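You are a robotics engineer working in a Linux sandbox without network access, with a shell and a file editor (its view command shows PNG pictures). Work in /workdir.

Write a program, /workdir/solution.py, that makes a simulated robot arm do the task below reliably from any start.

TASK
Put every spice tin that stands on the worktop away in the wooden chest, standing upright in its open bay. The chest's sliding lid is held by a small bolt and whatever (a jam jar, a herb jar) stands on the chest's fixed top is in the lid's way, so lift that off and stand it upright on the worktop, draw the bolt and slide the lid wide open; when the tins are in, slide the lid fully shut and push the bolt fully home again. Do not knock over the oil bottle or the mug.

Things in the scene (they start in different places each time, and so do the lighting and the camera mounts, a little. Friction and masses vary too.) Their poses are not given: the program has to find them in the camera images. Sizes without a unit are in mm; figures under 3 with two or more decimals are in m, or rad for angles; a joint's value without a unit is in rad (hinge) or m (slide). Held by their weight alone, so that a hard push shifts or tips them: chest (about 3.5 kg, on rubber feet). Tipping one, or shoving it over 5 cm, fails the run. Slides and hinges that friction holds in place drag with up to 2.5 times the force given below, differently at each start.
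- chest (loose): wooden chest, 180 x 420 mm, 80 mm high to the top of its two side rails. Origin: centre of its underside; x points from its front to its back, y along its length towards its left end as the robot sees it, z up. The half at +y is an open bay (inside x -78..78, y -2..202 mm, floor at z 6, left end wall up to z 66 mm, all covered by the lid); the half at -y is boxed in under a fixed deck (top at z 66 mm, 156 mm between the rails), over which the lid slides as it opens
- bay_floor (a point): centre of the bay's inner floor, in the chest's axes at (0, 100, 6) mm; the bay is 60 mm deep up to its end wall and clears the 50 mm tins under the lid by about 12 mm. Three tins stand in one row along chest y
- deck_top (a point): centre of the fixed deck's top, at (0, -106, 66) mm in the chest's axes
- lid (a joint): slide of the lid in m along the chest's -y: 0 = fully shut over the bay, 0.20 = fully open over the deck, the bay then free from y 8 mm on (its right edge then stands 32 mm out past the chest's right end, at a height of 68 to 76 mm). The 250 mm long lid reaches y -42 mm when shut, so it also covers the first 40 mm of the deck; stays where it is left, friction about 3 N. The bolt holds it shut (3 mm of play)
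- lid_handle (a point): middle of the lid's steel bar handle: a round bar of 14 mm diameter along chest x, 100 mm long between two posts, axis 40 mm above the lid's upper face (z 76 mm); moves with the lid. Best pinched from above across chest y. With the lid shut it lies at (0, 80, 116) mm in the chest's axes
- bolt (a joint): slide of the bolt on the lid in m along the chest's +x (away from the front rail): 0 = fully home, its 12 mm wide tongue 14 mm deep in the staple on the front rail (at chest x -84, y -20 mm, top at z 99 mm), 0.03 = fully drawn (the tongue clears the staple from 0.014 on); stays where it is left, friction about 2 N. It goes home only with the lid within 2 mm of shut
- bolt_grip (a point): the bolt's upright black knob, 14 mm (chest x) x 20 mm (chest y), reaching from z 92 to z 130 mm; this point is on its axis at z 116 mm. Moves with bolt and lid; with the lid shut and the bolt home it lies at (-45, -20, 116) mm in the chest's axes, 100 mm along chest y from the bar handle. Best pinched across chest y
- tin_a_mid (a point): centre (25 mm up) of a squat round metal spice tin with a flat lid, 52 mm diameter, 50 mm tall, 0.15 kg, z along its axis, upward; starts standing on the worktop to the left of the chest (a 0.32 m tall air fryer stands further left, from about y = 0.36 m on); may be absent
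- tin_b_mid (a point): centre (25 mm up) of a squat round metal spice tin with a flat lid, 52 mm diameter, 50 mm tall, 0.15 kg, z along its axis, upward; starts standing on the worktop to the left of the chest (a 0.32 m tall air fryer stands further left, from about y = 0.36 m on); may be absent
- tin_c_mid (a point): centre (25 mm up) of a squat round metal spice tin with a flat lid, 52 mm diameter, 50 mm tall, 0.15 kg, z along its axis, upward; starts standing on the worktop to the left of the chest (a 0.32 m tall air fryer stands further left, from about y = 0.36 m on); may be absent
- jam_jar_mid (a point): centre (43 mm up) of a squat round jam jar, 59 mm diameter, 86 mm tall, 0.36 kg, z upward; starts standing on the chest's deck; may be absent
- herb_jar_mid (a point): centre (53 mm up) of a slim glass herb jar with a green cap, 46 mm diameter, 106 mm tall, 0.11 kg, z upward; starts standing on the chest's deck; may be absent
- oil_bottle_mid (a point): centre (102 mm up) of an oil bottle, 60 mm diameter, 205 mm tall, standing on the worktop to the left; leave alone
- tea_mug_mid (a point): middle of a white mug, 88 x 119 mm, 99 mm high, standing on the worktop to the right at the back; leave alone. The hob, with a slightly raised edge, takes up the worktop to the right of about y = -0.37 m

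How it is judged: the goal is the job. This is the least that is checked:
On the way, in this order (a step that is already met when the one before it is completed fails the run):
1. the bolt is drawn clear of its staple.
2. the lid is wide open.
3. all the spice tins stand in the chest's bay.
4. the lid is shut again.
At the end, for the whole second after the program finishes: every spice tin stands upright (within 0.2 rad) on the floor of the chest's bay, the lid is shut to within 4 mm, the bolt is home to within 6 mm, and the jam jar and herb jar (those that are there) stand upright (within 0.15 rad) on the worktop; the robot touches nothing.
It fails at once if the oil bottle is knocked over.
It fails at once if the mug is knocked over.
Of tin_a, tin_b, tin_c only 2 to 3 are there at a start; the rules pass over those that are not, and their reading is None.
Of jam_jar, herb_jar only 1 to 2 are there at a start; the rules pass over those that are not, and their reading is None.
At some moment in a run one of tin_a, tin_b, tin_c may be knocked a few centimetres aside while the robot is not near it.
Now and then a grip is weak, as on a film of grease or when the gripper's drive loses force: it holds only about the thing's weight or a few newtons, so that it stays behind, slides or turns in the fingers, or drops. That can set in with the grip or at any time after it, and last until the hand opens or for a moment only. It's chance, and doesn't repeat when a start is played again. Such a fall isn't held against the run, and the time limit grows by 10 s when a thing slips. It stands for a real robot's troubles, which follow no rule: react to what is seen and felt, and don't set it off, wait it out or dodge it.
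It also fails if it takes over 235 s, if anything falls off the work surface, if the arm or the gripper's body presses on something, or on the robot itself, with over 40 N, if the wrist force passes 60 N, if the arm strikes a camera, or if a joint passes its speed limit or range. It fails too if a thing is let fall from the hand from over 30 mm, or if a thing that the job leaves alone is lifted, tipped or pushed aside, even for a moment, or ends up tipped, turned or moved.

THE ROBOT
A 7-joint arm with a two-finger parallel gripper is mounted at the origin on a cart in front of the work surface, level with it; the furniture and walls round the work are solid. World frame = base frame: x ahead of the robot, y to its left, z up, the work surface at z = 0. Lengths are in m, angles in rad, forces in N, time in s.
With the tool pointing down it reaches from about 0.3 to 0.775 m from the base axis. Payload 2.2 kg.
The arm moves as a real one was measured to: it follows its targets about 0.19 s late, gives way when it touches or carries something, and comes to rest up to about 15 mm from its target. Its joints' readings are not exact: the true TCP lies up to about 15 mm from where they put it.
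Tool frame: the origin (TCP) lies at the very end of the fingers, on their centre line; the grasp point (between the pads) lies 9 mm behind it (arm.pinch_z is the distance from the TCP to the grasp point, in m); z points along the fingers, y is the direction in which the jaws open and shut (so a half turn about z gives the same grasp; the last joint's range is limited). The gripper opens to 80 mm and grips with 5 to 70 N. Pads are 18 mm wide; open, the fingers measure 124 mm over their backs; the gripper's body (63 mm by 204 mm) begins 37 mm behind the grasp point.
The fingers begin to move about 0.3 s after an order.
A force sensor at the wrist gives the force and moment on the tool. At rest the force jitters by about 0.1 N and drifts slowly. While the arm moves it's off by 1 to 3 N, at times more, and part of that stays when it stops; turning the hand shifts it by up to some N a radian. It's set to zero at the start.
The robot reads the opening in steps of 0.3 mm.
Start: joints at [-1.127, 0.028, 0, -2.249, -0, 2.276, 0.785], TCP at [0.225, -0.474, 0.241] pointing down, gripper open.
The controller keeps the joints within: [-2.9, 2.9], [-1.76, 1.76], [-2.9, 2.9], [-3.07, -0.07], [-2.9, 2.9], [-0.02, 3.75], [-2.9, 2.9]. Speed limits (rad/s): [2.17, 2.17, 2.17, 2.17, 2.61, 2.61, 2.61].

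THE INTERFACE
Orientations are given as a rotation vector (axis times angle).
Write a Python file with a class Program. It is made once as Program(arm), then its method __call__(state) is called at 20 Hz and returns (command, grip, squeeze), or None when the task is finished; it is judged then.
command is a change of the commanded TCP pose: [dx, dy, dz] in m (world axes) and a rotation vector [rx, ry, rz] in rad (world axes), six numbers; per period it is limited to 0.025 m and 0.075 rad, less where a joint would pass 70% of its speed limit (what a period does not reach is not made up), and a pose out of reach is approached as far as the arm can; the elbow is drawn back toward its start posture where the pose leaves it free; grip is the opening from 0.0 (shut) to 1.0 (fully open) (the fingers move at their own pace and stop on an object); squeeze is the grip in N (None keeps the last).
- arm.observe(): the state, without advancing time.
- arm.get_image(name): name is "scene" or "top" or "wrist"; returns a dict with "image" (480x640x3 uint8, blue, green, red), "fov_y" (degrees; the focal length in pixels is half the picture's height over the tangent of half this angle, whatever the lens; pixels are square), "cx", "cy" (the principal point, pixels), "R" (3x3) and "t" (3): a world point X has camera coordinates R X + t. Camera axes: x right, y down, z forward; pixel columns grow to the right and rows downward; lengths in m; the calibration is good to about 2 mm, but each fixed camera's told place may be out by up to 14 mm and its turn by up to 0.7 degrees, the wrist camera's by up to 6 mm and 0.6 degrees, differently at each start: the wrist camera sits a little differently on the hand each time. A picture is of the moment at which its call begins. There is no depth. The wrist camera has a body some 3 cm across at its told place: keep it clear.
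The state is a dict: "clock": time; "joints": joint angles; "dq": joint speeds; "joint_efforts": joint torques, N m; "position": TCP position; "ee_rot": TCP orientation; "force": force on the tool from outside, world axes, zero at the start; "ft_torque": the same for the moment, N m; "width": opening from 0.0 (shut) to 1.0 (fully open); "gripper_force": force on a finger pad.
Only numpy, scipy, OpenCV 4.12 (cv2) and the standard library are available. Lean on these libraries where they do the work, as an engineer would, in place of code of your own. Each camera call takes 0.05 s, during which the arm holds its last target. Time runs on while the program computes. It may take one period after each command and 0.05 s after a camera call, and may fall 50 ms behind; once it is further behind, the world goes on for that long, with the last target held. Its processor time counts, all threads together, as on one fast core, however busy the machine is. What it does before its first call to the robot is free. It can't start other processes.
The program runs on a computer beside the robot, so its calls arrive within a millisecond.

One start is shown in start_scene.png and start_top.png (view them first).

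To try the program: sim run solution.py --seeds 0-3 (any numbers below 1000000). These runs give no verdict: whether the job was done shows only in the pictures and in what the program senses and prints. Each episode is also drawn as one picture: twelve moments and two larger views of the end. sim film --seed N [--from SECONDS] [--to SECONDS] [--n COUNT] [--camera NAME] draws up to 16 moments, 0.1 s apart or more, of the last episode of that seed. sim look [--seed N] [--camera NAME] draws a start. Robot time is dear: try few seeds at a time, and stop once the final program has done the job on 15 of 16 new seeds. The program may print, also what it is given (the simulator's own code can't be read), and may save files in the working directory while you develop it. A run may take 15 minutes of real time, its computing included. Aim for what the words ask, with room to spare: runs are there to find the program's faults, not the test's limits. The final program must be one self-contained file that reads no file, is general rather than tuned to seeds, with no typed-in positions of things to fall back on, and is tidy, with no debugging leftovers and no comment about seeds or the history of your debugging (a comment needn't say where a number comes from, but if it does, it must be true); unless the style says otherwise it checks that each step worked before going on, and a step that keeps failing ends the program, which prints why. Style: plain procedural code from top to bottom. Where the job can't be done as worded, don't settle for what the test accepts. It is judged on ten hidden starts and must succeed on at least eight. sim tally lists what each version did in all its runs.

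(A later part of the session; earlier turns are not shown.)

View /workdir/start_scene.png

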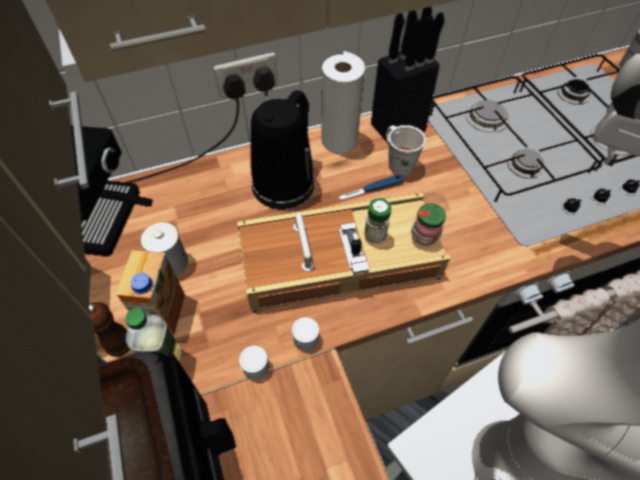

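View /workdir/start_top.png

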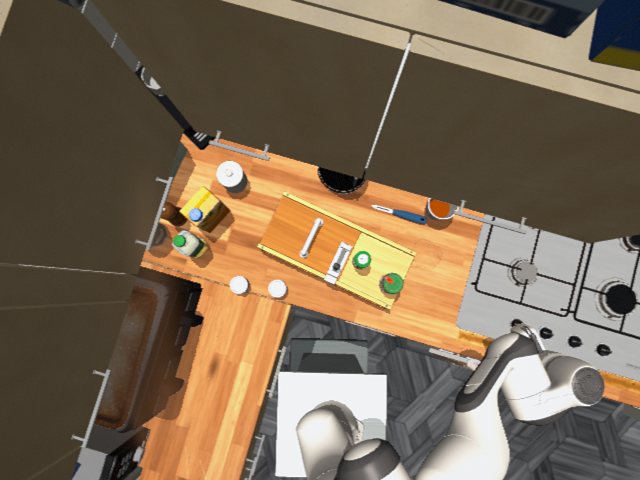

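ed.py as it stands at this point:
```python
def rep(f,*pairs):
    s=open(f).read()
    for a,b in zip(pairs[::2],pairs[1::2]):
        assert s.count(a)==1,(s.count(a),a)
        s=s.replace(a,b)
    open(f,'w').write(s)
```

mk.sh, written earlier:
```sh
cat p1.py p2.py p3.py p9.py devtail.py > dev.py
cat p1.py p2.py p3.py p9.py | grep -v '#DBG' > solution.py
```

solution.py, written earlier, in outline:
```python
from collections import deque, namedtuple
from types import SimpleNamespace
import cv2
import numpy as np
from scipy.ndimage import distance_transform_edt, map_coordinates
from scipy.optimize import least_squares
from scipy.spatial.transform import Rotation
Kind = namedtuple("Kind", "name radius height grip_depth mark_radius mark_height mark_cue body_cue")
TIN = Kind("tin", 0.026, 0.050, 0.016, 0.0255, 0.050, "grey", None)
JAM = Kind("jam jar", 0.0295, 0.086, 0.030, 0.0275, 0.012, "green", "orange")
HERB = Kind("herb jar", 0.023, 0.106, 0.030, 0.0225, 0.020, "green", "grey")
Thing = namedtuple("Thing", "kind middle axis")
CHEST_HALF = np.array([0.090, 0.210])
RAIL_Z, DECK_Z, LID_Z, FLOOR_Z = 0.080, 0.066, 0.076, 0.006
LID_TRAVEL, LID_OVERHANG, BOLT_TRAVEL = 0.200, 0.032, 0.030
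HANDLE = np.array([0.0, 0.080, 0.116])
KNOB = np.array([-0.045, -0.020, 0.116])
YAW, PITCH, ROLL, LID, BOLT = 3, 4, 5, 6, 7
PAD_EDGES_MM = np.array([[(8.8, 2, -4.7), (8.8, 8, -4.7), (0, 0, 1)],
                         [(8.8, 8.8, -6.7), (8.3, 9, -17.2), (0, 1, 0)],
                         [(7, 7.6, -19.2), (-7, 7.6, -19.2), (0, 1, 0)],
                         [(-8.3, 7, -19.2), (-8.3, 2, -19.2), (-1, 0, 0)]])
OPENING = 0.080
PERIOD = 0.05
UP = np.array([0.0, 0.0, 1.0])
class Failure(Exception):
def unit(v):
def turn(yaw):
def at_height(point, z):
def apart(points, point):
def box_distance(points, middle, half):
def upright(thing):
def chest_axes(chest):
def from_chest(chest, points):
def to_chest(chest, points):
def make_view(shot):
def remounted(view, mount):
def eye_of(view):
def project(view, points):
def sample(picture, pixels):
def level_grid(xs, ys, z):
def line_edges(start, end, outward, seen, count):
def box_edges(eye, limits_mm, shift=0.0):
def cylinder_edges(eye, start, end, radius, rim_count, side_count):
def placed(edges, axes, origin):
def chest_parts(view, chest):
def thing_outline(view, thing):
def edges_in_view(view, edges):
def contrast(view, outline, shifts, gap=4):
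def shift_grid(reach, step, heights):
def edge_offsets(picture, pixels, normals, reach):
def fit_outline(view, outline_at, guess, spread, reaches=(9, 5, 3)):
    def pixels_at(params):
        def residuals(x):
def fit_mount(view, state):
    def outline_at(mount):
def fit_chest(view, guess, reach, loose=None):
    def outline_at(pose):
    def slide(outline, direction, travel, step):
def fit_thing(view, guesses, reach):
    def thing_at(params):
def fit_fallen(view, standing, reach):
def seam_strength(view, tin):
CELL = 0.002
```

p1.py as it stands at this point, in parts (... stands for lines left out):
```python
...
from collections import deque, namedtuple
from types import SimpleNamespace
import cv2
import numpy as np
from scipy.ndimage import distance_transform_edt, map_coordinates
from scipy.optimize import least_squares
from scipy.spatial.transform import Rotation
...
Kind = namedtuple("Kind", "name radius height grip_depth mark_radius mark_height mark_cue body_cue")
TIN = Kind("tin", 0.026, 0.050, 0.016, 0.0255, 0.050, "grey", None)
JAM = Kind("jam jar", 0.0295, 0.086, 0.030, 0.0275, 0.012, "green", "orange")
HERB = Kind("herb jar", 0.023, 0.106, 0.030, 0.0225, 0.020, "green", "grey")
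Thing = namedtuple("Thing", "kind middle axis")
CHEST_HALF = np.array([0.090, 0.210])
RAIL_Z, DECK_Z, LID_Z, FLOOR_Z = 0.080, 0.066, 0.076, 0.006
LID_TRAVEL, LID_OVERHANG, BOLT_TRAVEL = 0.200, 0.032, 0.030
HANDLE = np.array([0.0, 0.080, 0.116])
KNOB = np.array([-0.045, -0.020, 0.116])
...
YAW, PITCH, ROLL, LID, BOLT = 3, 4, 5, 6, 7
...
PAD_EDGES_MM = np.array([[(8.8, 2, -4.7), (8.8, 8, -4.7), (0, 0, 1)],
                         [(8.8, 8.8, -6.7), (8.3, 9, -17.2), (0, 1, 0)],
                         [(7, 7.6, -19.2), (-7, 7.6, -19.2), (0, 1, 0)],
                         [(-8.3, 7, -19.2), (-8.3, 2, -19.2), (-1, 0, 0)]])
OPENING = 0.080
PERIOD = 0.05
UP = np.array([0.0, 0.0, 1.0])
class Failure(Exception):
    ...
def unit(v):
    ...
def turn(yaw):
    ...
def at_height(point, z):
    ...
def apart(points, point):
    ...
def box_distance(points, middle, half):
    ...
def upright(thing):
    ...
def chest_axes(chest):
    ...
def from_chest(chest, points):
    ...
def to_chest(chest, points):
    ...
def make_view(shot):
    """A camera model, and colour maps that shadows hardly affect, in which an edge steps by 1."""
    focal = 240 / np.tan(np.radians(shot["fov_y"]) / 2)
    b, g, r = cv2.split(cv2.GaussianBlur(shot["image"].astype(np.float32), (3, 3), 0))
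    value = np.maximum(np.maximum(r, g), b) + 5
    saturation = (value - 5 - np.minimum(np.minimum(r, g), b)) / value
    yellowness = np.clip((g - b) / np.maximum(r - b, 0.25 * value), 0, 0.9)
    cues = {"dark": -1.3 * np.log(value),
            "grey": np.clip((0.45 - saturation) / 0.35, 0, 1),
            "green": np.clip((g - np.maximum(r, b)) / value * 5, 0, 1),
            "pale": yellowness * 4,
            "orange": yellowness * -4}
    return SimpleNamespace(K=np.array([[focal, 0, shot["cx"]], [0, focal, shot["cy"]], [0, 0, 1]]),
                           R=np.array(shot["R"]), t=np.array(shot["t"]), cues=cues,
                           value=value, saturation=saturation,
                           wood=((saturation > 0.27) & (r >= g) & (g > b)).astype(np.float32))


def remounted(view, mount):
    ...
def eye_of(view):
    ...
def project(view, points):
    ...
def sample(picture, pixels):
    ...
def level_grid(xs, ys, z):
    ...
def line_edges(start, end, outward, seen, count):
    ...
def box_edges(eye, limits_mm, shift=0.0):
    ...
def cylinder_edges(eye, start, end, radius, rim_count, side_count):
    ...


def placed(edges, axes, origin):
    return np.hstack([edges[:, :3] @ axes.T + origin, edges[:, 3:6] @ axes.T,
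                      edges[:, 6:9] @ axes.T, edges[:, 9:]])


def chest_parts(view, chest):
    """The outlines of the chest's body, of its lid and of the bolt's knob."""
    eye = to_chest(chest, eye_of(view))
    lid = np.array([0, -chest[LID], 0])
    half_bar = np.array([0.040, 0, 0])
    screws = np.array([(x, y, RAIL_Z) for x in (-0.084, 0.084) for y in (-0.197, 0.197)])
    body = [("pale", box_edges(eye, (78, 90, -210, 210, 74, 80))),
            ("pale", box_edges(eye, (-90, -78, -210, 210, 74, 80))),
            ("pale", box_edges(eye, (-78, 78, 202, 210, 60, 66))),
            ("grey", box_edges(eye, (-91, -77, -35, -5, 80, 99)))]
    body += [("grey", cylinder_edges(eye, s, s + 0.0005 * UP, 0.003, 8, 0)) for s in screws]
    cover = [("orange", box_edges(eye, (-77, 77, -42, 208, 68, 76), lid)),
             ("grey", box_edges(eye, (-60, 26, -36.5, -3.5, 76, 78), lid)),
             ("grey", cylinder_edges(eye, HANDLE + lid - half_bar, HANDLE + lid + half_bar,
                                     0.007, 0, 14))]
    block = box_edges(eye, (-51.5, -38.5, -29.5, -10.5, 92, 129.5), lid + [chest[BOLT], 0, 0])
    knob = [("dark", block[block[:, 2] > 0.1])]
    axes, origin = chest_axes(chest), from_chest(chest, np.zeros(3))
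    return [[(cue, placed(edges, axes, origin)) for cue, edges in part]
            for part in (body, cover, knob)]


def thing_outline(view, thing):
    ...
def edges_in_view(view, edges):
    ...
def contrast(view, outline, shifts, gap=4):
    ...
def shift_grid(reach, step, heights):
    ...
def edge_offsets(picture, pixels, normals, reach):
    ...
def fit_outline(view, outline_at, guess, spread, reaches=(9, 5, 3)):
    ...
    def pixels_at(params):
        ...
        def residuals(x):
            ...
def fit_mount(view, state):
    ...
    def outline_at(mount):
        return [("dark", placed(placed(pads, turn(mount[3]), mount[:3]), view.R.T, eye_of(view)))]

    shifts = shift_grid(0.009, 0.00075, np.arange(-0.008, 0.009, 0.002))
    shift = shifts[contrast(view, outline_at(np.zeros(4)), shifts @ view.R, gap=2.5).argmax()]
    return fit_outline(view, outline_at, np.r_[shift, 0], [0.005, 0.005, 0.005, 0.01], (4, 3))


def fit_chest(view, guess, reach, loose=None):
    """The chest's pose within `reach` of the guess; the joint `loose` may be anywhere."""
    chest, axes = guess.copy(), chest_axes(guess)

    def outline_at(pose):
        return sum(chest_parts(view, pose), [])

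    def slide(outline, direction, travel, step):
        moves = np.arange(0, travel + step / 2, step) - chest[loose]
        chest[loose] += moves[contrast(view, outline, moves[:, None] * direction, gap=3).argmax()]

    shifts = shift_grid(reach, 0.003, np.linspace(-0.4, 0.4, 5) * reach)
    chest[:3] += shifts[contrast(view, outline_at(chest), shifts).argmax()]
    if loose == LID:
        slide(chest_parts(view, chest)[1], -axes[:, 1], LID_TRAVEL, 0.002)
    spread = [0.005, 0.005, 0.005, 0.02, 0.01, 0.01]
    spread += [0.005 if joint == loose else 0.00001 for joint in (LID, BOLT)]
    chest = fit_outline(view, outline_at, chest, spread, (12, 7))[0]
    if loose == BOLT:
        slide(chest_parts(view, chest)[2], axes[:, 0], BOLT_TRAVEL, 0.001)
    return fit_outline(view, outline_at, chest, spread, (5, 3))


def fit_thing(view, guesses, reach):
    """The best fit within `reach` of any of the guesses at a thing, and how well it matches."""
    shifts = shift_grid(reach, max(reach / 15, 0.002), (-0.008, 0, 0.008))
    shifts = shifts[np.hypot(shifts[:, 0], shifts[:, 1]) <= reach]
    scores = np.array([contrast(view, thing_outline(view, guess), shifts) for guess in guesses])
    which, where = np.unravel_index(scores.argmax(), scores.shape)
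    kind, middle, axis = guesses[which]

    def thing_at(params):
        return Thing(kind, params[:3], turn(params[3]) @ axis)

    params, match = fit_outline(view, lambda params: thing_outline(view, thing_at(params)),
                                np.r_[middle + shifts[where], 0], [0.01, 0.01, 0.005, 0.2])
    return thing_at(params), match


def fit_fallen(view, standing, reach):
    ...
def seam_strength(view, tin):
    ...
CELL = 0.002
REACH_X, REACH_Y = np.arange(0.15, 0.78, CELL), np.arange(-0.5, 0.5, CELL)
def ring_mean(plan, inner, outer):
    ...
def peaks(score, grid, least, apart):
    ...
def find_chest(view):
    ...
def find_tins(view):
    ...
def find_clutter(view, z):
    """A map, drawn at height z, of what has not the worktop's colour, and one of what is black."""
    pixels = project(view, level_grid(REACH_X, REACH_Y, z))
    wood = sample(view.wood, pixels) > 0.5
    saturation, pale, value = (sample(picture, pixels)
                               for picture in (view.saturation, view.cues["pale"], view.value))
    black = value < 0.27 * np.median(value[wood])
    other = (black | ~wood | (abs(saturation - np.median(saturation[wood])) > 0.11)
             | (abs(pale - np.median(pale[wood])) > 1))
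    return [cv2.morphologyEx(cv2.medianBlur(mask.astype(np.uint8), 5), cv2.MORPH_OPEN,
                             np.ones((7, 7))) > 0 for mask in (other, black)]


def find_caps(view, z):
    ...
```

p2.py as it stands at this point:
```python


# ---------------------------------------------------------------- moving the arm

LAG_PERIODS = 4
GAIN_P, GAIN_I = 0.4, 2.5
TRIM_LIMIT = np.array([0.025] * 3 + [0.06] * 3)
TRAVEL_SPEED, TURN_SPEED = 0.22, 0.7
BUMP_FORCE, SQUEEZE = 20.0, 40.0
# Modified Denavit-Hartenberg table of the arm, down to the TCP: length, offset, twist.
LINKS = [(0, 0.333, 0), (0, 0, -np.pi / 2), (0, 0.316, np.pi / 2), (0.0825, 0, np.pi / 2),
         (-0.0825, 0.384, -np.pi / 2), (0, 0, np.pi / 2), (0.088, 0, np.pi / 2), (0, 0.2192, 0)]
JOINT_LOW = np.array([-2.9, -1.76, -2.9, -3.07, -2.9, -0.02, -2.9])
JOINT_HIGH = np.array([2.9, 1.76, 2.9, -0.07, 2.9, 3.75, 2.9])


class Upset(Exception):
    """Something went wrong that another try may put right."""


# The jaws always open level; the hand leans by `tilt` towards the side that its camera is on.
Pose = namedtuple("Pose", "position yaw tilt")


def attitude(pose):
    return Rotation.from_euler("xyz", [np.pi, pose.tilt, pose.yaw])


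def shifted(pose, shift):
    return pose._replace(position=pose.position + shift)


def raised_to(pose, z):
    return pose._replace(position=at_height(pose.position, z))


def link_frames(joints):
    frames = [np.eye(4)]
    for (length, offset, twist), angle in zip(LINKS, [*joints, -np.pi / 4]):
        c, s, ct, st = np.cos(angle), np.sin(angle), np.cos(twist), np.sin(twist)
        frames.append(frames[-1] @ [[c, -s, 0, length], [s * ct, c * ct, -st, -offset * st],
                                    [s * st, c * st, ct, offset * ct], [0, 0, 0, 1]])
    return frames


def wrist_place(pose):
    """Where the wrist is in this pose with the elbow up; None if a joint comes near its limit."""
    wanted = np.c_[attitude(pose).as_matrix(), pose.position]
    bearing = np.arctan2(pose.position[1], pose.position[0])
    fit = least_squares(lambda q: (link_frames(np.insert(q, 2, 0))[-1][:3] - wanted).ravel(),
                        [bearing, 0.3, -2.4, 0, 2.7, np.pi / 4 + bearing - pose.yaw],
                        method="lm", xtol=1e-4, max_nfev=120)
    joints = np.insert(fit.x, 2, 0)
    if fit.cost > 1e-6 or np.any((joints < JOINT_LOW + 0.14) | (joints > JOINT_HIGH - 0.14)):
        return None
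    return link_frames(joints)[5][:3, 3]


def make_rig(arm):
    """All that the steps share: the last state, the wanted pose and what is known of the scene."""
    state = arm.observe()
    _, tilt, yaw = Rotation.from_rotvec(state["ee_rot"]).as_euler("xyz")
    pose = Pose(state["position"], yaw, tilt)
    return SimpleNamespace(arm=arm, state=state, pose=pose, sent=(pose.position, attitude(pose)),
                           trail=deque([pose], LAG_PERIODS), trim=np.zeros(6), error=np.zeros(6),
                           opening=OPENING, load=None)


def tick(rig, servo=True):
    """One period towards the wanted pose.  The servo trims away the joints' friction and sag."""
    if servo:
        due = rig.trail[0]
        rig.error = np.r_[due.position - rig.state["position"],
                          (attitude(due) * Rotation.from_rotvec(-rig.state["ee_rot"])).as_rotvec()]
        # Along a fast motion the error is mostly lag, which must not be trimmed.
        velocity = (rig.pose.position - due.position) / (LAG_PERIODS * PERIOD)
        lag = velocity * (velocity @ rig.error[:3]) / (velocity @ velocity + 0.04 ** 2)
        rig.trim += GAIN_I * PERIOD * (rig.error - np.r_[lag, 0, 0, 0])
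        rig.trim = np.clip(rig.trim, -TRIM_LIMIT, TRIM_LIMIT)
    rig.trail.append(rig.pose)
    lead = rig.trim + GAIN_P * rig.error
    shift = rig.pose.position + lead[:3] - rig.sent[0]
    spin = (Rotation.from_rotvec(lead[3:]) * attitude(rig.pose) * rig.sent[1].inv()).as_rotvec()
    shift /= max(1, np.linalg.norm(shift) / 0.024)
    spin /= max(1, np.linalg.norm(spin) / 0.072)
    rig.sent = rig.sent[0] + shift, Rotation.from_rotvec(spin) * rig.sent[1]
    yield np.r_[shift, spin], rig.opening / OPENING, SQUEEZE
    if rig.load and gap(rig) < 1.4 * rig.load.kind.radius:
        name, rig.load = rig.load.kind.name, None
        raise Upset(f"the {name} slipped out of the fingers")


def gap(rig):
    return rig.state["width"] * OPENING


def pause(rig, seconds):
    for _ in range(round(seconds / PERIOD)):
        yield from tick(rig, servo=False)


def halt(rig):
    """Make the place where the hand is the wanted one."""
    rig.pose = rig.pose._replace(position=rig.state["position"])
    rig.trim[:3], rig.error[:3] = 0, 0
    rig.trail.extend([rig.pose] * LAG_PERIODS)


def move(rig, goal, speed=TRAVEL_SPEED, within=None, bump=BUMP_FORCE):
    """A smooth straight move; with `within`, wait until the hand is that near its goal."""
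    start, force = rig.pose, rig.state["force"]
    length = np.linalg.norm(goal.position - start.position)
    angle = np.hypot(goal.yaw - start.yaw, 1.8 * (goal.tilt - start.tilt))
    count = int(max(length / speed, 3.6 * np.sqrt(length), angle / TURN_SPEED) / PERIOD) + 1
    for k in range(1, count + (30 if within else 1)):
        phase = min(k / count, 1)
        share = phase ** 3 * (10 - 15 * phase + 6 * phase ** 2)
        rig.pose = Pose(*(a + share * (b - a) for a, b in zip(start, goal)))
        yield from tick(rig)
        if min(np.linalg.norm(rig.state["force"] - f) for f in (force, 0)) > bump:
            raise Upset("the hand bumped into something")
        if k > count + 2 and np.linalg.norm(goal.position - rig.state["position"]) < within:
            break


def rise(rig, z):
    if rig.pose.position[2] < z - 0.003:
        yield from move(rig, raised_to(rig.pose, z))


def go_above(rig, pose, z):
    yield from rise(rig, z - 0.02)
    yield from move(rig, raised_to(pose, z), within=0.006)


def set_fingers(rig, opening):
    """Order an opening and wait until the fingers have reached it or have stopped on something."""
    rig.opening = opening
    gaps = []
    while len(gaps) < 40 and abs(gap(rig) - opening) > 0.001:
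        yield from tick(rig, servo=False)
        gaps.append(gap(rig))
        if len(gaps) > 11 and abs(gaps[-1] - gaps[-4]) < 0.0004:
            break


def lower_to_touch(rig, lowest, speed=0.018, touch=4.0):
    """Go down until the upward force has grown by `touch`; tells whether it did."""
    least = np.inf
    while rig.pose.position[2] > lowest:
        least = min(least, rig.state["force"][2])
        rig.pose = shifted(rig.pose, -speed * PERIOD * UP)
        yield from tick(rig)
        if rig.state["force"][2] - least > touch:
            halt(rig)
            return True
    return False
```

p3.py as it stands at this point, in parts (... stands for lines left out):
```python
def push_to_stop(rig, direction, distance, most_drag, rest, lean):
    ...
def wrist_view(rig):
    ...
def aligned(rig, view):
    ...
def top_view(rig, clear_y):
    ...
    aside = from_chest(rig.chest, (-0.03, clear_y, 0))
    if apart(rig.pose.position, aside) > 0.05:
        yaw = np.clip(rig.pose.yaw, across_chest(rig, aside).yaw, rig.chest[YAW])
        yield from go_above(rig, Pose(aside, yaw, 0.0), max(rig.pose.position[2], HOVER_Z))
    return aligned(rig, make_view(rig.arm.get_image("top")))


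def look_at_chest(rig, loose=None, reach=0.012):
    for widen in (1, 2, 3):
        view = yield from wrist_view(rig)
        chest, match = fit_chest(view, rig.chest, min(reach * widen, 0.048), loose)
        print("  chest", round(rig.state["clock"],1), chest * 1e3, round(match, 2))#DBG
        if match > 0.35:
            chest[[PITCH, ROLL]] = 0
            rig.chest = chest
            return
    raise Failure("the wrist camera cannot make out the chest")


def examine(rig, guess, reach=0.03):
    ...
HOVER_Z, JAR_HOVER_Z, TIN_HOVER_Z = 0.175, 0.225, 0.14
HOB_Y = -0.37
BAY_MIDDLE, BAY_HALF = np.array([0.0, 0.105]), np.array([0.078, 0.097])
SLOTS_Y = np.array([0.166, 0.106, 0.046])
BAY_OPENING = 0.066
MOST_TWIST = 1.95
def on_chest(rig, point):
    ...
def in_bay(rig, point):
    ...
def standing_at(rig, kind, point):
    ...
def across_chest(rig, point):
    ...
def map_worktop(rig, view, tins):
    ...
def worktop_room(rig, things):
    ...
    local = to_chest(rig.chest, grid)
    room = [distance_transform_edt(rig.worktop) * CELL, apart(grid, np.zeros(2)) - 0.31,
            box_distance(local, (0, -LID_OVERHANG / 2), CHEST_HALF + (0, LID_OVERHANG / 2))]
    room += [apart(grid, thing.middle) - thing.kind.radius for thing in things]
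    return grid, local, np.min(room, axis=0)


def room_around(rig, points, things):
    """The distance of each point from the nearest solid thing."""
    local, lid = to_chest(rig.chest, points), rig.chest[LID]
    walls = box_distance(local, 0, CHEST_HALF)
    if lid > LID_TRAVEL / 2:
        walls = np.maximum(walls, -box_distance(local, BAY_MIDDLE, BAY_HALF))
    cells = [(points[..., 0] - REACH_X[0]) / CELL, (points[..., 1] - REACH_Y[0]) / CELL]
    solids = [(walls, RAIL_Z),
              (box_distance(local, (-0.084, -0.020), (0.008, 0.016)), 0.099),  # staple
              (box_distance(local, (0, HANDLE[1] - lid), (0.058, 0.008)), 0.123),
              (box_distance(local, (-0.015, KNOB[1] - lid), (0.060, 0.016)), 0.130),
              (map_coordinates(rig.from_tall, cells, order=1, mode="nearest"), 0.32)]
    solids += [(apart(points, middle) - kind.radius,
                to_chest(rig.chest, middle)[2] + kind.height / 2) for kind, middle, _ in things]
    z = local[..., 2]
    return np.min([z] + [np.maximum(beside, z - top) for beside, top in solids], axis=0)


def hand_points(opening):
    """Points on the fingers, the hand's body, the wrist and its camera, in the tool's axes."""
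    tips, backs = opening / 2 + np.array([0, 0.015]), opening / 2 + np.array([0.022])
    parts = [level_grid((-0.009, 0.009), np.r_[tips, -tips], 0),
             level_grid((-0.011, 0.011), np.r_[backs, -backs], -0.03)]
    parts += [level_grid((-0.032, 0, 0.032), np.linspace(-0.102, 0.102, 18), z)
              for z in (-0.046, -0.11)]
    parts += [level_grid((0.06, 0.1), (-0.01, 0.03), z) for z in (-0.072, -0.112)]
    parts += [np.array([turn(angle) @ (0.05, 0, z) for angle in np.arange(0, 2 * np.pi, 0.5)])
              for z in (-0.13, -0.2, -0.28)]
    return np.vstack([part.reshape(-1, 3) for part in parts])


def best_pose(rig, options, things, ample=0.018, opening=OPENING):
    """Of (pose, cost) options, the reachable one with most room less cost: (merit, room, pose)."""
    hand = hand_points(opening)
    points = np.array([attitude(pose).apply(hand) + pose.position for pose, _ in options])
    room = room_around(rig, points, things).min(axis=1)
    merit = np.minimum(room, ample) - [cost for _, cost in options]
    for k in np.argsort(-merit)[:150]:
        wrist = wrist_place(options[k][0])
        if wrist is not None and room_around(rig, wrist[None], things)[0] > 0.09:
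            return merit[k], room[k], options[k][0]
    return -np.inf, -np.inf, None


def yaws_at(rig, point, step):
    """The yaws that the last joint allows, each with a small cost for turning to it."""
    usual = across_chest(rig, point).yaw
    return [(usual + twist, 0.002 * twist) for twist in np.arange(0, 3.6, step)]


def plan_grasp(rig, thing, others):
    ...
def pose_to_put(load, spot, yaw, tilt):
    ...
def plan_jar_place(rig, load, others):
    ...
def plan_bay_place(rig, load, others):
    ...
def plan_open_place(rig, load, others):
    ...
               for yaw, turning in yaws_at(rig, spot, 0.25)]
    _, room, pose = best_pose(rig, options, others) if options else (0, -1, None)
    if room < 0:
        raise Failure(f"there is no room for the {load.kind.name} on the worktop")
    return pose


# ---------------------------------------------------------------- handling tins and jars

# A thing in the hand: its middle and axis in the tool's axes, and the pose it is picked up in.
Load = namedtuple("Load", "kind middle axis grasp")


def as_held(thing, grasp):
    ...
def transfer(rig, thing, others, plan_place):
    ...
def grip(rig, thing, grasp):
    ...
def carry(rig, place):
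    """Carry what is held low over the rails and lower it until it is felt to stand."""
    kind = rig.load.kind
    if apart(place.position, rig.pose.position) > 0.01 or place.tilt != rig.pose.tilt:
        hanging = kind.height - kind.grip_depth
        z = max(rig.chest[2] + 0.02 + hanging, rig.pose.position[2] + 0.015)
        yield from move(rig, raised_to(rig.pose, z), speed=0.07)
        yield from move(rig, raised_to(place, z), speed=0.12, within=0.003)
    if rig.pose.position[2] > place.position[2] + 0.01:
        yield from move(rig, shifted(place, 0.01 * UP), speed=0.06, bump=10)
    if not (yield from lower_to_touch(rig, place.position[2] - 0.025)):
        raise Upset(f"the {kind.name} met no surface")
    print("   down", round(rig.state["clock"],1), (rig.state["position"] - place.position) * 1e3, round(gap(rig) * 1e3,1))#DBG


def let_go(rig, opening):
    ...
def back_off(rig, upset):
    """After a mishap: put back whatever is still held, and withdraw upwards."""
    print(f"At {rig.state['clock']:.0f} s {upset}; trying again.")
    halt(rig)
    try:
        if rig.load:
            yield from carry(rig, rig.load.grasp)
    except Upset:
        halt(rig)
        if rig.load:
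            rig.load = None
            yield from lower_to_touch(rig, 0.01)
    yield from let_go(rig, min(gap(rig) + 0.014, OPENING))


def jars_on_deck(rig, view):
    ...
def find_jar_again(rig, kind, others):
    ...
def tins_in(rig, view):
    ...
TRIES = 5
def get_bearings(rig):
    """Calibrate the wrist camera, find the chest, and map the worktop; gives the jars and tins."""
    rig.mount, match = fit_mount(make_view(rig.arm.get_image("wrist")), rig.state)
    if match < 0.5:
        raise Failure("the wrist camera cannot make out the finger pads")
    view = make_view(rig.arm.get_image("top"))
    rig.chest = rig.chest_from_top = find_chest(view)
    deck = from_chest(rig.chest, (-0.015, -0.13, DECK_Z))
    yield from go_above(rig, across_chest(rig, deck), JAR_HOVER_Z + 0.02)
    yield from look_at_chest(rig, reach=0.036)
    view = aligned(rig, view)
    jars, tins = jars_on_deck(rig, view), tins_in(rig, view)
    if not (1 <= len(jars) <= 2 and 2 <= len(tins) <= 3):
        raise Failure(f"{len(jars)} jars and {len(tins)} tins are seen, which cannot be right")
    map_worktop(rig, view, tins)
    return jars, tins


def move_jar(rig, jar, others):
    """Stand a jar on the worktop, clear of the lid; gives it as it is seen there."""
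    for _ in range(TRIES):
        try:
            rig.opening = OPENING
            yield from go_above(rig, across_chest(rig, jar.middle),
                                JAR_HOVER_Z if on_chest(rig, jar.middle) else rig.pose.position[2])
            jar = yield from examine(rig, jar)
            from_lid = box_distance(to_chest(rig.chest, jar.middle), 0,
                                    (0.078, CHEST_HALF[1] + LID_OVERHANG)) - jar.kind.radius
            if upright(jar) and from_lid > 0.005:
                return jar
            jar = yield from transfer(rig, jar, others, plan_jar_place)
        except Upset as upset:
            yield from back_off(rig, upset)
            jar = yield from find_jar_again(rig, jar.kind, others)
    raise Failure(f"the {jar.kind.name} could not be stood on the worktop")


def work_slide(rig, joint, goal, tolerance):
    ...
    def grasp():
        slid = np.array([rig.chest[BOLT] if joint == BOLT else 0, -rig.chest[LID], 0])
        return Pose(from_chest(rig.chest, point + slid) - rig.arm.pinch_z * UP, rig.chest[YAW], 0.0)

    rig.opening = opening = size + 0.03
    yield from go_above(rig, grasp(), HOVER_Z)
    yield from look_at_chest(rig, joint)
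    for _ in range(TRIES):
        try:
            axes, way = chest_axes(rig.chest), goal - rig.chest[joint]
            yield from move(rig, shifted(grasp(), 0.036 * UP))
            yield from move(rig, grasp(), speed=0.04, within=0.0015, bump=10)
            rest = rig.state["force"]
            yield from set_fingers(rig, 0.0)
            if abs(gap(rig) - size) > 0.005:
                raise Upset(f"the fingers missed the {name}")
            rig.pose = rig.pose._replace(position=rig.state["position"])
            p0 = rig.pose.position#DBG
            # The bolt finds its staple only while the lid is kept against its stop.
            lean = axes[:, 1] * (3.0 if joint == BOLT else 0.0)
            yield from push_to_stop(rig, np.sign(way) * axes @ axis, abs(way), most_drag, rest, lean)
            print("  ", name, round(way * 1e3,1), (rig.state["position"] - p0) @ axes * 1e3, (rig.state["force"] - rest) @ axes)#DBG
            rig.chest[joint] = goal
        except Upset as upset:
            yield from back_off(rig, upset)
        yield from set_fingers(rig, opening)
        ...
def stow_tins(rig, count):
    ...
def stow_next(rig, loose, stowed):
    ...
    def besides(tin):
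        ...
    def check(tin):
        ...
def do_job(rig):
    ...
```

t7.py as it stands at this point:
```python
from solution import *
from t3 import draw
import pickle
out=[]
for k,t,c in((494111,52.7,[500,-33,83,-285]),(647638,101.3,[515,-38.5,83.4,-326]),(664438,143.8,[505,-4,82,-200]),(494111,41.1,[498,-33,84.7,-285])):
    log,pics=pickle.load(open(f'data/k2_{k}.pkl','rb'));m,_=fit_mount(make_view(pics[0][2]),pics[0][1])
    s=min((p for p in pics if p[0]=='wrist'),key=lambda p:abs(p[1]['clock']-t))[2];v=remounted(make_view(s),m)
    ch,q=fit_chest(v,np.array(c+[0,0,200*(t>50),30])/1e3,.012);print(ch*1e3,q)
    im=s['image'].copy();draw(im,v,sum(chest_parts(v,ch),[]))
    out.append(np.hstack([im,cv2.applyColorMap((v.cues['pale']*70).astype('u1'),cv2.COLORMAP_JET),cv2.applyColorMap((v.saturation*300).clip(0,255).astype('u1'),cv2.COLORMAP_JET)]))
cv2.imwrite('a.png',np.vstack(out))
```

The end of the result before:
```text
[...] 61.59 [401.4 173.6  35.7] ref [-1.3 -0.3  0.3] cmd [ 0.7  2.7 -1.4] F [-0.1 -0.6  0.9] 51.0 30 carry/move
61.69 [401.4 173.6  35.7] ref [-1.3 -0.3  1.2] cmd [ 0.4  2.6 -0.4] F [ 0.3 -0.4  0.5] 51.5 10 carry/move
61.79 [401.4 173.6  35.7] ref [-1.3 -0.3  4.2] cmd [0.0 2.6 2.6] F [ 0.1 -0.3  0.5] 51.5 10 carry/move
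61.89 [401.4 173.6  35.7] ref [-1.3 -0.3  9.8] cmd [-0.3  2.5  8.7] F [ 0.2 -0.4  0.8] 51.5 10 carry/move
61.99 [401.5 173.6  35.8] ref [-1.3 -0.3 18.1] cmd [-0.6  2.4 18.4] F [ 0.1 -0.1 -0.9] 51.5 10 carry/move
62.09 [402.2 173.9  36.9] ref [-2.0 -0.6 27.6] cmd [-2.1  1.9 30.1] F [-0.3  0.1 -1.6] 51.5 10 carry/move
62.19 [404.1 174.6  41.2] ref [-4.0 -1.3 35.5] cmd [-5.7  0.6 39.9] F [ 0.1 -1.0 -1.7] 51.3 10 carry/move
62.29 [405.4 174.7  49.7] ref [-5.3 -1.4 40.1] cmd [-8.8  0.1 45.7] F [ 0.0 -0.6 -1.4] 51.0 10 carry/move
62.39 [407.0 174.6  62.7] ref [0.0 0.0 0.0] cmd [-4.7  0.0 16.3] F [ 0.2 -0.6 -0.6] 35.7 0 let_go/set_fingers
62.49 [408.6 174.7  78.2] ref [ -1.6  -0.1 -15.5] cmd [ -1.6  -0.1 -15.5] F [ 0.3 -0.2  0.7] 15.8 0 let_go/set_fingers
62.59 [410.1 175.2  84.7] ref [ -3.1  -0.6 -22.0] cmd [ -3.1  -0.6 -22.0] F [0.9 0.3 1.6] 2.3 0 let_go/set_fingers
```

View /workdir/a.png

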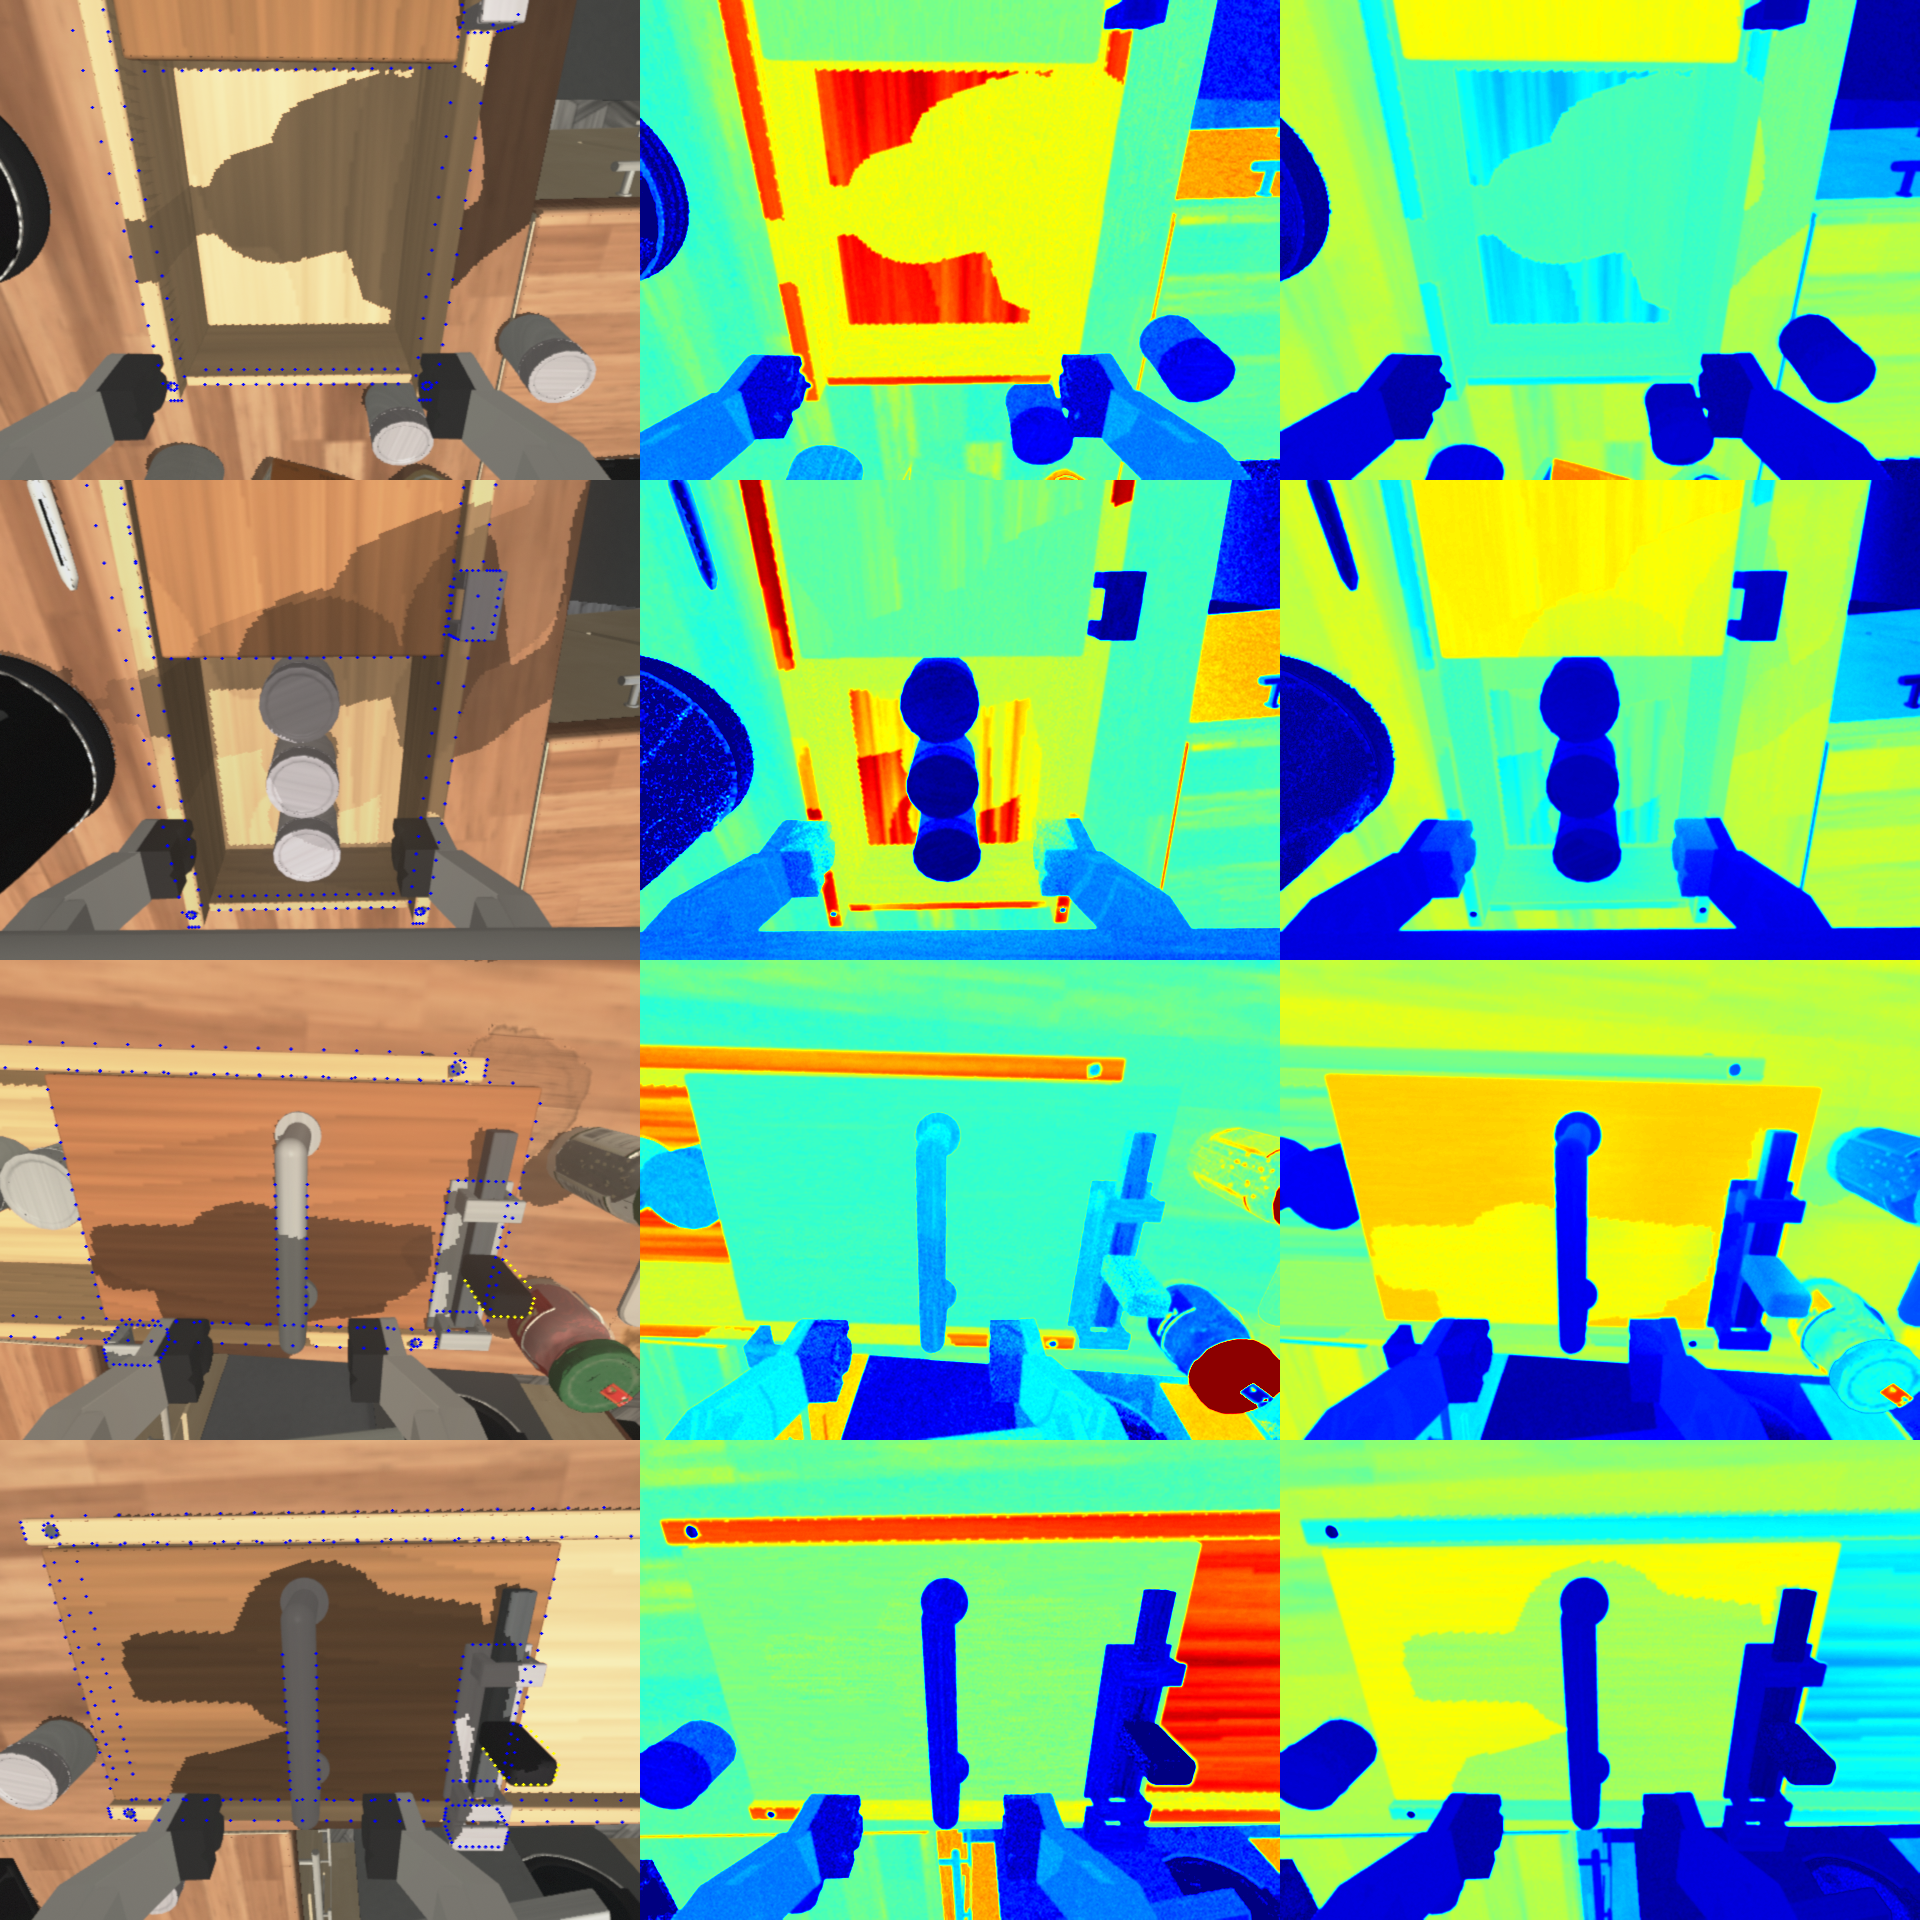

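```bash
cd /workdir; cat >> ed.py <<'E'
def between(f,a,b,new):
    s=open(f).read();i=s.index(a);j=s.index(b,i) if b else len(s);open(f,'w').write(s[:i]+new+s[j:])
E
python3 - <<'E'
from ed import *
rep('p1.py','''            "pale": yellowness * 4,
            "orange": yellowness * -4}''','''            "red": -4 * yellowness, "pale": paleness, "orange": -paleness}''',
'''    cues = {"dark"''','''    paleness = 5 * np.clip(g / (r + 1), 0.5, 0.86)
    cues = {"dark"''',
'''    saturation, pale, value = (sample(picture, pixels)
                               for picture in (view.saturation, view.cues["pale"], view.value))''','''    saturation, red, value = (sample(picture, pixels)
                              for picture in (view.saturation, view.cues["red"], view.value))''','abs(pale - np.median(pale[wood]))','abs(red - np.median(red[wood]))')
between('p1.py','    body = [("pale", box','    body += [("grey", cyl','''    walls = [(78, 90, -210, 210, 74, 79), (-90, -78, -210, 210, 74, 79)]
    walls += [(-78, 78, 202, 210, 60, 66)] * is_open
    rim = np.vstack([box_edges(eye, wall) for wall in walls])
    outer = np.sum(rim[:, :2] * rim[:, 6:8], axis=1) > 0
    body = [("pale", rim[outer]), ("grey", box_edges(eye, (-91, -77, -35, -5, 80, 99)))]
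''')
rep('p1.py','def chest_parts(view, chest):','def chest_parts(view, chest, is_open=False):')
between('p1.py','def fit_chest','def fit_thing','''def fit_chest(view, guess, reach, loose=None):
    """The chest's pose within `reach` of the guess; the joint `loose` may be anywhere."""
    is_open = bool(guess[LID] > LID_TRAVEL / 2)
    spread = [0.005, 0.005, 0.005, 0.01, 0.01, 0.01]
    spread += [0.005 if joint == loose else 1e-5 for joint in (LID, BOLT)]

    def outline_at(pose):
        return sum(chest_parts(view, pose, is_open), [])

    shifts = shift_grid(reach, 0.003, np.linspace(-0.4, 0.4, 5) * reach)
    start = guess.copy()
    start[:3] += shifts[contrast(view, outline_at(guess), shifts, gap=5).argmax()]
    fits = [fit_outline(view, outline_at, start, spread, (12, 7, 5, 3))]
    if loose:
        start, axes = fits[0][0].copy(), chest_axes(guess)
        _, cover, knob = chest_parts(view, start)
        outline, direction, travel = {LID: (cover, -axes[:, 1], LID_TRAVEL),
                                      BOLT: (knob, axes[:, 0], BOLT_TRAVEL)}[loose]
        moves = np.arange(0, travel + 0.001, 0.001) - start[loose]
        move = moves[contrast(view, outline, moves[:, None] * direction, gap=3).argmax()]
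        if abs(move) > 0.002:
            start[loose] += move
            fits.append(fit_outline(view, outline_at, start, spread))
    return max(fits, key=lambda fit: fit[1])


''')
rep('p2.py','''> bump:
            raise''','''> bump:
            halt(rig)
            raise''',
'''def go_above(rig, pose, z):
    yield from rise(rig, z - 0.02)
    yield from move(rig, raised_to(pose, z), within=0.006)


''','','; tells whether it did."""','."""','''            return True
    return False
''','''            return
''','opening=OPENING, load=None)','opening=OPENING, load=None, from_tall=None)')
rep('p3.py','''    cells = [(points[..., 0] - REACH_X[0]) / CELL, (points[..., 1] - REACH_Y[0]) / CELL]
''','','map_coordinates(rig.from_tall, cells, order=1, mode="nearest")','from_tall(rig, points)',
'def room_around(','''def from_tall(rig, points):
    cells = [(points[..., 0] - REACH_X[0]) / CELL, (points[..., 1] - REACH_Y[0]) / CELL]
    return map_coordinates(rig.from_tall, cells, order=1, mode="nearest")


def room_around(''',
'''def hand_points(opening):
    """Points on the fingers, the hand's body, the wrist and its camera, in the tool's axes."""''','''def hand_points(poses, opening=OPENING):
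    """Points on the fingers, the hand's body, the camera and the wrist, for each of the poses."""''',
'''    return np.vstack([part.reshape(-1, 3) for part in parts])''','''    hand = np.vstack([part.reshape(-1, 3) for part in parts])
    return np.array([attitude(pose).apply(hand) + pose.position for pose in poses])''',
'''    hand = hand_points(opening)
    points = np.array([attitude(pose).apply(hand) + pose.position for pose, _ in options])
    room = room_around(rig, points, things).min(axis=1)
''','''    room = room_around(rig, hand_points([pose for pose, _ in options], opening), things).min(axis=1)
''',
'(usual + twist, 0.002 * twist)','(usual + twist, 0.003 * twist)',
'# ---------------------------------------------------------------- handling','''def travel(rig, goal, speed, within):
    """A move above the chest.  If turning on the way would swing the hand towards tall things, it
    turns over the bay instead."""
    if rig.from_tall is not None:
        way = [blend(rig.pose, goal, share) for share in np.linspace(0, 1, 15)]
        room = from_tall(rig, hand_points(way)).min(axis=1)
        if room.min() < min(room[0], room[-1], 0.025) - 0.004:
            clear = at_height(from_chest(rig.chest, (-0.04, 0.14, 0)), goal.position[2])
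            yield from move(rig, rig.pose._replace(position=clear), speed)
            yield from move(rig, goal._replace(position=clear))
    yield from move(rig, goal, speed, within)


def go_above(rig, pose, z):
    yield from rise(rig, z - 0.02)
    yield from travel(rig, raised_to(pose, z), TRAVEL_SPEED, 0.006)


# ---------------------------------------------------------------- handling''',
'''        yield from move(rig, raised_to(rig.pose, z), speed=0.07)
        yield from move(rig, raised_to(place, z), speed=0.12, within=0.003)
''','''        for command in move(rig, raised_to(rig.pose, z), speed=0.07):
            yield command
            if rig.state["gripper_force"] < SQUEEZE / 2:
                raise Upset(f"the grip on the {kind.name} went weak")
        yield from travel(rig, raised_to(place, z), 0.12, 0.003)
''','''    if not (yield from lower_to_touch(rig, place.position[2] - 0.025)):
        raise Upset(f"the {kind.name} met no surface")
''','''    yield from lower_to_touch(rig, place.position[2] - 0.015)
''','''trying again.")
    halt(rig)
''','''trying again.")
''','''    except Upset:
        halt(rig)
''','''    except Upset:
''','''            yield from back_off(rig, upset)
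            stowed.clear()
''','''            if box_distance(to_chest(rig.chest, rig.pose.position), 0, CHEST_HALF) < 0.02:
                stowed.clear()
            yield from back_off(rig, upset)
''')
rep('p2.py','rig.pose = Pose(*(a + share * (b - a) for a, b in zip(start, goal)))','rig.pose = blend(start, goal, share)','def link_frames','''def blend(start, goal, share):
    return Pose(*(a + share * (b - a) for a, b in zip(start, goal)))


def link_frames''')
E
sh mk.sh; cat > t8.py <<'E'
from solution import *
import pickle
np.set_printoptions(precision=1,suppress=True,linewidth=200)
for k in(664438,702689,494111,647638):
    log,pics=pickle.load(open(f'data/k2_{k}.pkl','rb'));m,_=fit_mount(make_view(pics[0][2]),pics[0][1]);ch=find_chest(make_view(pics[1][2]))
    T=np.array([l[0]['clock'] for l in log]);first=True;print(k)
    for n,st,s in pics[2:]:
        w=log[np.searchsorted(T,st['clock'])-1][4]
        if n!='wrist' or 'look_at_chest' not in w:continue
        loc=to_chest(ch,st['position']);loose=None
        if 'stow' in w:ch[LID]=.2
        elif 'slide' in w:
            if abs(loc[1]+.02)<.003:loose=BOLT;ch[BOLT]=.03*(loc[0]>-.03)
            else:loose=LID;ch[LID]=.2*(loc[1]<0)
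        v=remounted(make_view(s),m);g=ch.copy()
        ch,q=fit_chest(v,g,.036 if first else .012,loose);first=False;e=''
        if loose:
            g[loose]=.015 if loose==BOLT else .12;e=round(fit_chest(v,g,.012,loose)[0][loose]*1e3,1)
        print(round(st['clock']),w.split('/')[0],ch*1e3,round(q,2),e);ch[4:6]=0
E
OMP_NUM_THREADS=1 python3 t8.py
```

```text
664438
3 get_bearings [ 505.4   -5.3   82.4 -203.   -11.7  -15.5   -0.    -0. ] 0.71 
32 work_slide [ 507.8   -3.8   84.8 -202.7    4.5  -10.4   -0.    -1.3] 0.76 -1.2
40 work_slide [ 506.1   -4.5   84.2 -201.9  -12.4  -15.8   -0.    30.6] 0.75 30.8
41 work_slide [ 508.3   -4.7   85.  -201.4   -9.6  -15.9   -0.    30.6] 0.62 -0.0
50 work_slide [ 503.3   -4.1   81.1 -200.8   -3.7  -22.   201.2   30.6] 0.64 201.2
52 stow_tins [ 510.8   -4.    85.  -203.   -18.    -7.2  200.    30.6] 0.75 
66 stow_tins [ 512.4   -4.6   85.1 -199.4  -13.2   -0.9  200.    30.6] 0.85 
83 stow_tins [ 510.6   -4.2   84.8 -202.7  -20.1   -5.8  200.    30.6] 0.68 
107 stow_tins [ 510.7   -4.4   84.7 -202.1  -17.7   -7.4  200.    30.6] 0.78 
108 stow_tins [ 512.5   -4.9   84.7 -199.   -12.    -0.3  200.    30.6] 0.87 
141 stow_tins [ 509.6   -4.2   84.3 -200.5  -10.9   -9.2  200.    30.6] 0.76 
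144 work_slide [ 503.2   -4.2   81.  -200.8   -2.6  -22.   201.2   30.6] 0.65 201.2
151 work_slide [ 505.8   -4.6   83.5 -200.7   -8.6  -18.3  200.8   30.6] 0.79 200.8
161 work_slide [ 508.3   -5.    85.1 -201.7   -9.3  -15.3   -0.3   30.6] 0.62 -0.3
162 work_slide [ 506.    -4.6   84.2 -201.9  -11.3  -15.1   -0.3   30.6] 0.76 30.7
170 work_slide [ 506.2   -3.2   84.3 -200.7  -14.1  -15.8    0.9   30.6] 0.68 10.6
702689
3 get_bearings [ 504.3  -42.8   81.7 -204.8   -5.4  -19.3   -0.     0. ] 0.76 
29 work_slide [ 508.4  -40.7   84.7 -203.     4.9  -14.3   -0.    -3.9] 0.73 -4.0
36 work_slide [ 506.6  -42.4   84.2 -204.2  -13.8  -16.8    0.    30.9] 0.72 31.0
38 work_slide [ 509.5  -41.8   85.4 -202.1   -7.3  -20.8    0.9   30.9] 0.61 1.0
47 work_slide [ 503.8  -41.2   80.8 -203.1   -3.4  -26.1  201.2   30.9] 0.63 201.2
50 stow_tins [ 511.1  -41.    85.3 -206.6  -10.6   -9.   200.    30.9] 0.63 
64 stow_tins [ 512.8  -41.1   85.2 -202.9  -11.9   -3.7  200.    30.9] 0.87 
81 stow_tins [ 512.8  -41.5   85.1 -202.4  -11.5   -3.8  200.    30.9] 0.87 
95 stow_tins [ 511.   -41.2   85.1 -205.9  -12.    -7.   200.    30.9] 0.56 
112 stow_tins [ 509.7  -41.    84.3 -202.5   -7.6  -11.4  200.    30.9] 0.73 
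115 work_slide [ 503.6  -41.5   80.8 -203.    -3.1  -25.9  201.1   30.9] 0.64 201.1
124 work_slide [ 509.5  -41.9   85.5 -202.5   -7.   -20.9   -0.1   30.9] 0.63 -0.1
125 work_slide [ 506.7  -41.5   84.3 -203.6  -14.5  -18.3   -0.1   31. ] 0.76 31.2
131 work_slide [ 506.9  -40.2   84.3 -203.3  -13.9  -18.8    0.5   31. ] 0.68 11.6
494111
3 get_bearings [ 493.8  -34.8   82.2 -287.4  -10.7  -15.6   -0.     0. ] 0.75 
32 work_slide [ 496.7  -32.4   84.8 -287.3    5.2   -6.5   -0.    -2.7] 0.79 -1.2
40 work_slide [ 494.7  -33.4   84.3 -286.1  -13.6  -11.3    0.    30.9] 0.76 31.0
41 work_slide [ 496.9  -33.5   84.8 -285.8   -7.5  -10.9    0.3   30.9] 0.58 0.3
50 work_slide [ 492.8  -32.5   81.3 -284.9   -2.8  -19.9  201.1   30.9] 0.64 201.1
53 stow_tins [ 499.5  -32.9   84.9 -286.8  -19.7   -4.5  200.    30.9] 0.69 
67 stow_tins [ 501.   -33.1   85.4 -282.   -17.9   -3.7  200.    30.9] 0.93 
84 stow_tins [ 499.5  -32.9   84.9 -286.6  -17.9   -4.7  200.    30.9] 0.63 
84 stow_tins [ 499.4  -33.    85.  -286.8  -18.3   -4.8  200.    30.9] 0.63 
85 stow_tins [ 499.4  -33.    85.  -286.8  -18.2   -4.8  200.    30.9] 0.63 
647638
3 get_bearings [ 509.   -40.1   82.9 -328.8   -9.   -10.4    0.     0. ] 0.63 
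19 work_slide [ 512.2  -38.7   84.9 -330.3    6.3   -7.5    0.    -1. ] 0.77 -0.9
26 work_slide [ 510.5  -39.1   84.3 -329.1  -12.1  -14.4   -0.    30.8] 0.79 30.9
28 work_slide [ 512.6  -39.9   84.9 -328.3   -8.1  -15.2   -0.3   30.8] 0.63 -0.3
36 work_slide [ 507.7  -38.7   81.  -327.4   -2.4  -21.4  201.    30.8] 0.64 201.0
39 stow_tins [ 514.9  -39.3   84.8 -330.5  -17.8   -4.1  200.    30.8] 0.69 
53 stow_tins [ 516.3  -39.9   85.3 -327.9  -13.2   -2.8  200.    30.8] 0.83 
70 stow_tins [ 516.2  -40.2   84.9 -328.5  -14.7   -2.1  200.    30.8] 0.85 
84 stow_tins [ 514.7  -39.5   84.7 -331.3  -16.1   -4.   200.    30.8] 0.66 
101 stow_tins [ 513.8  -39.4   84.3 -327.5  -13.1   -6.6  200.    30.8] 0.82 
104 work_slide [ 507.3  -39.1   80.9 -327.8   -1.7  -21.1  200.8   30.8] 0.6 200.8
104 work_slide [ 507.4  -39.    81.  -327.7   -1.5  -21.1  200.8   30.8] 0.6 200.8
112 work_slide [ 512.6  -40.1   85.  -328.5   -7.5  -15.    -0.4   30.8] 0.62 -0.4
114 work_slide [ 510.3  -39.3   84.2 -329.3  -11.8  -13.9   -0.4   30.6] 0.78 30.7
120 work_slide [ 510.7  -38.1   84.3 -327.8  -12.9  -16.     0.9   30.6] 0.72 0.9
```

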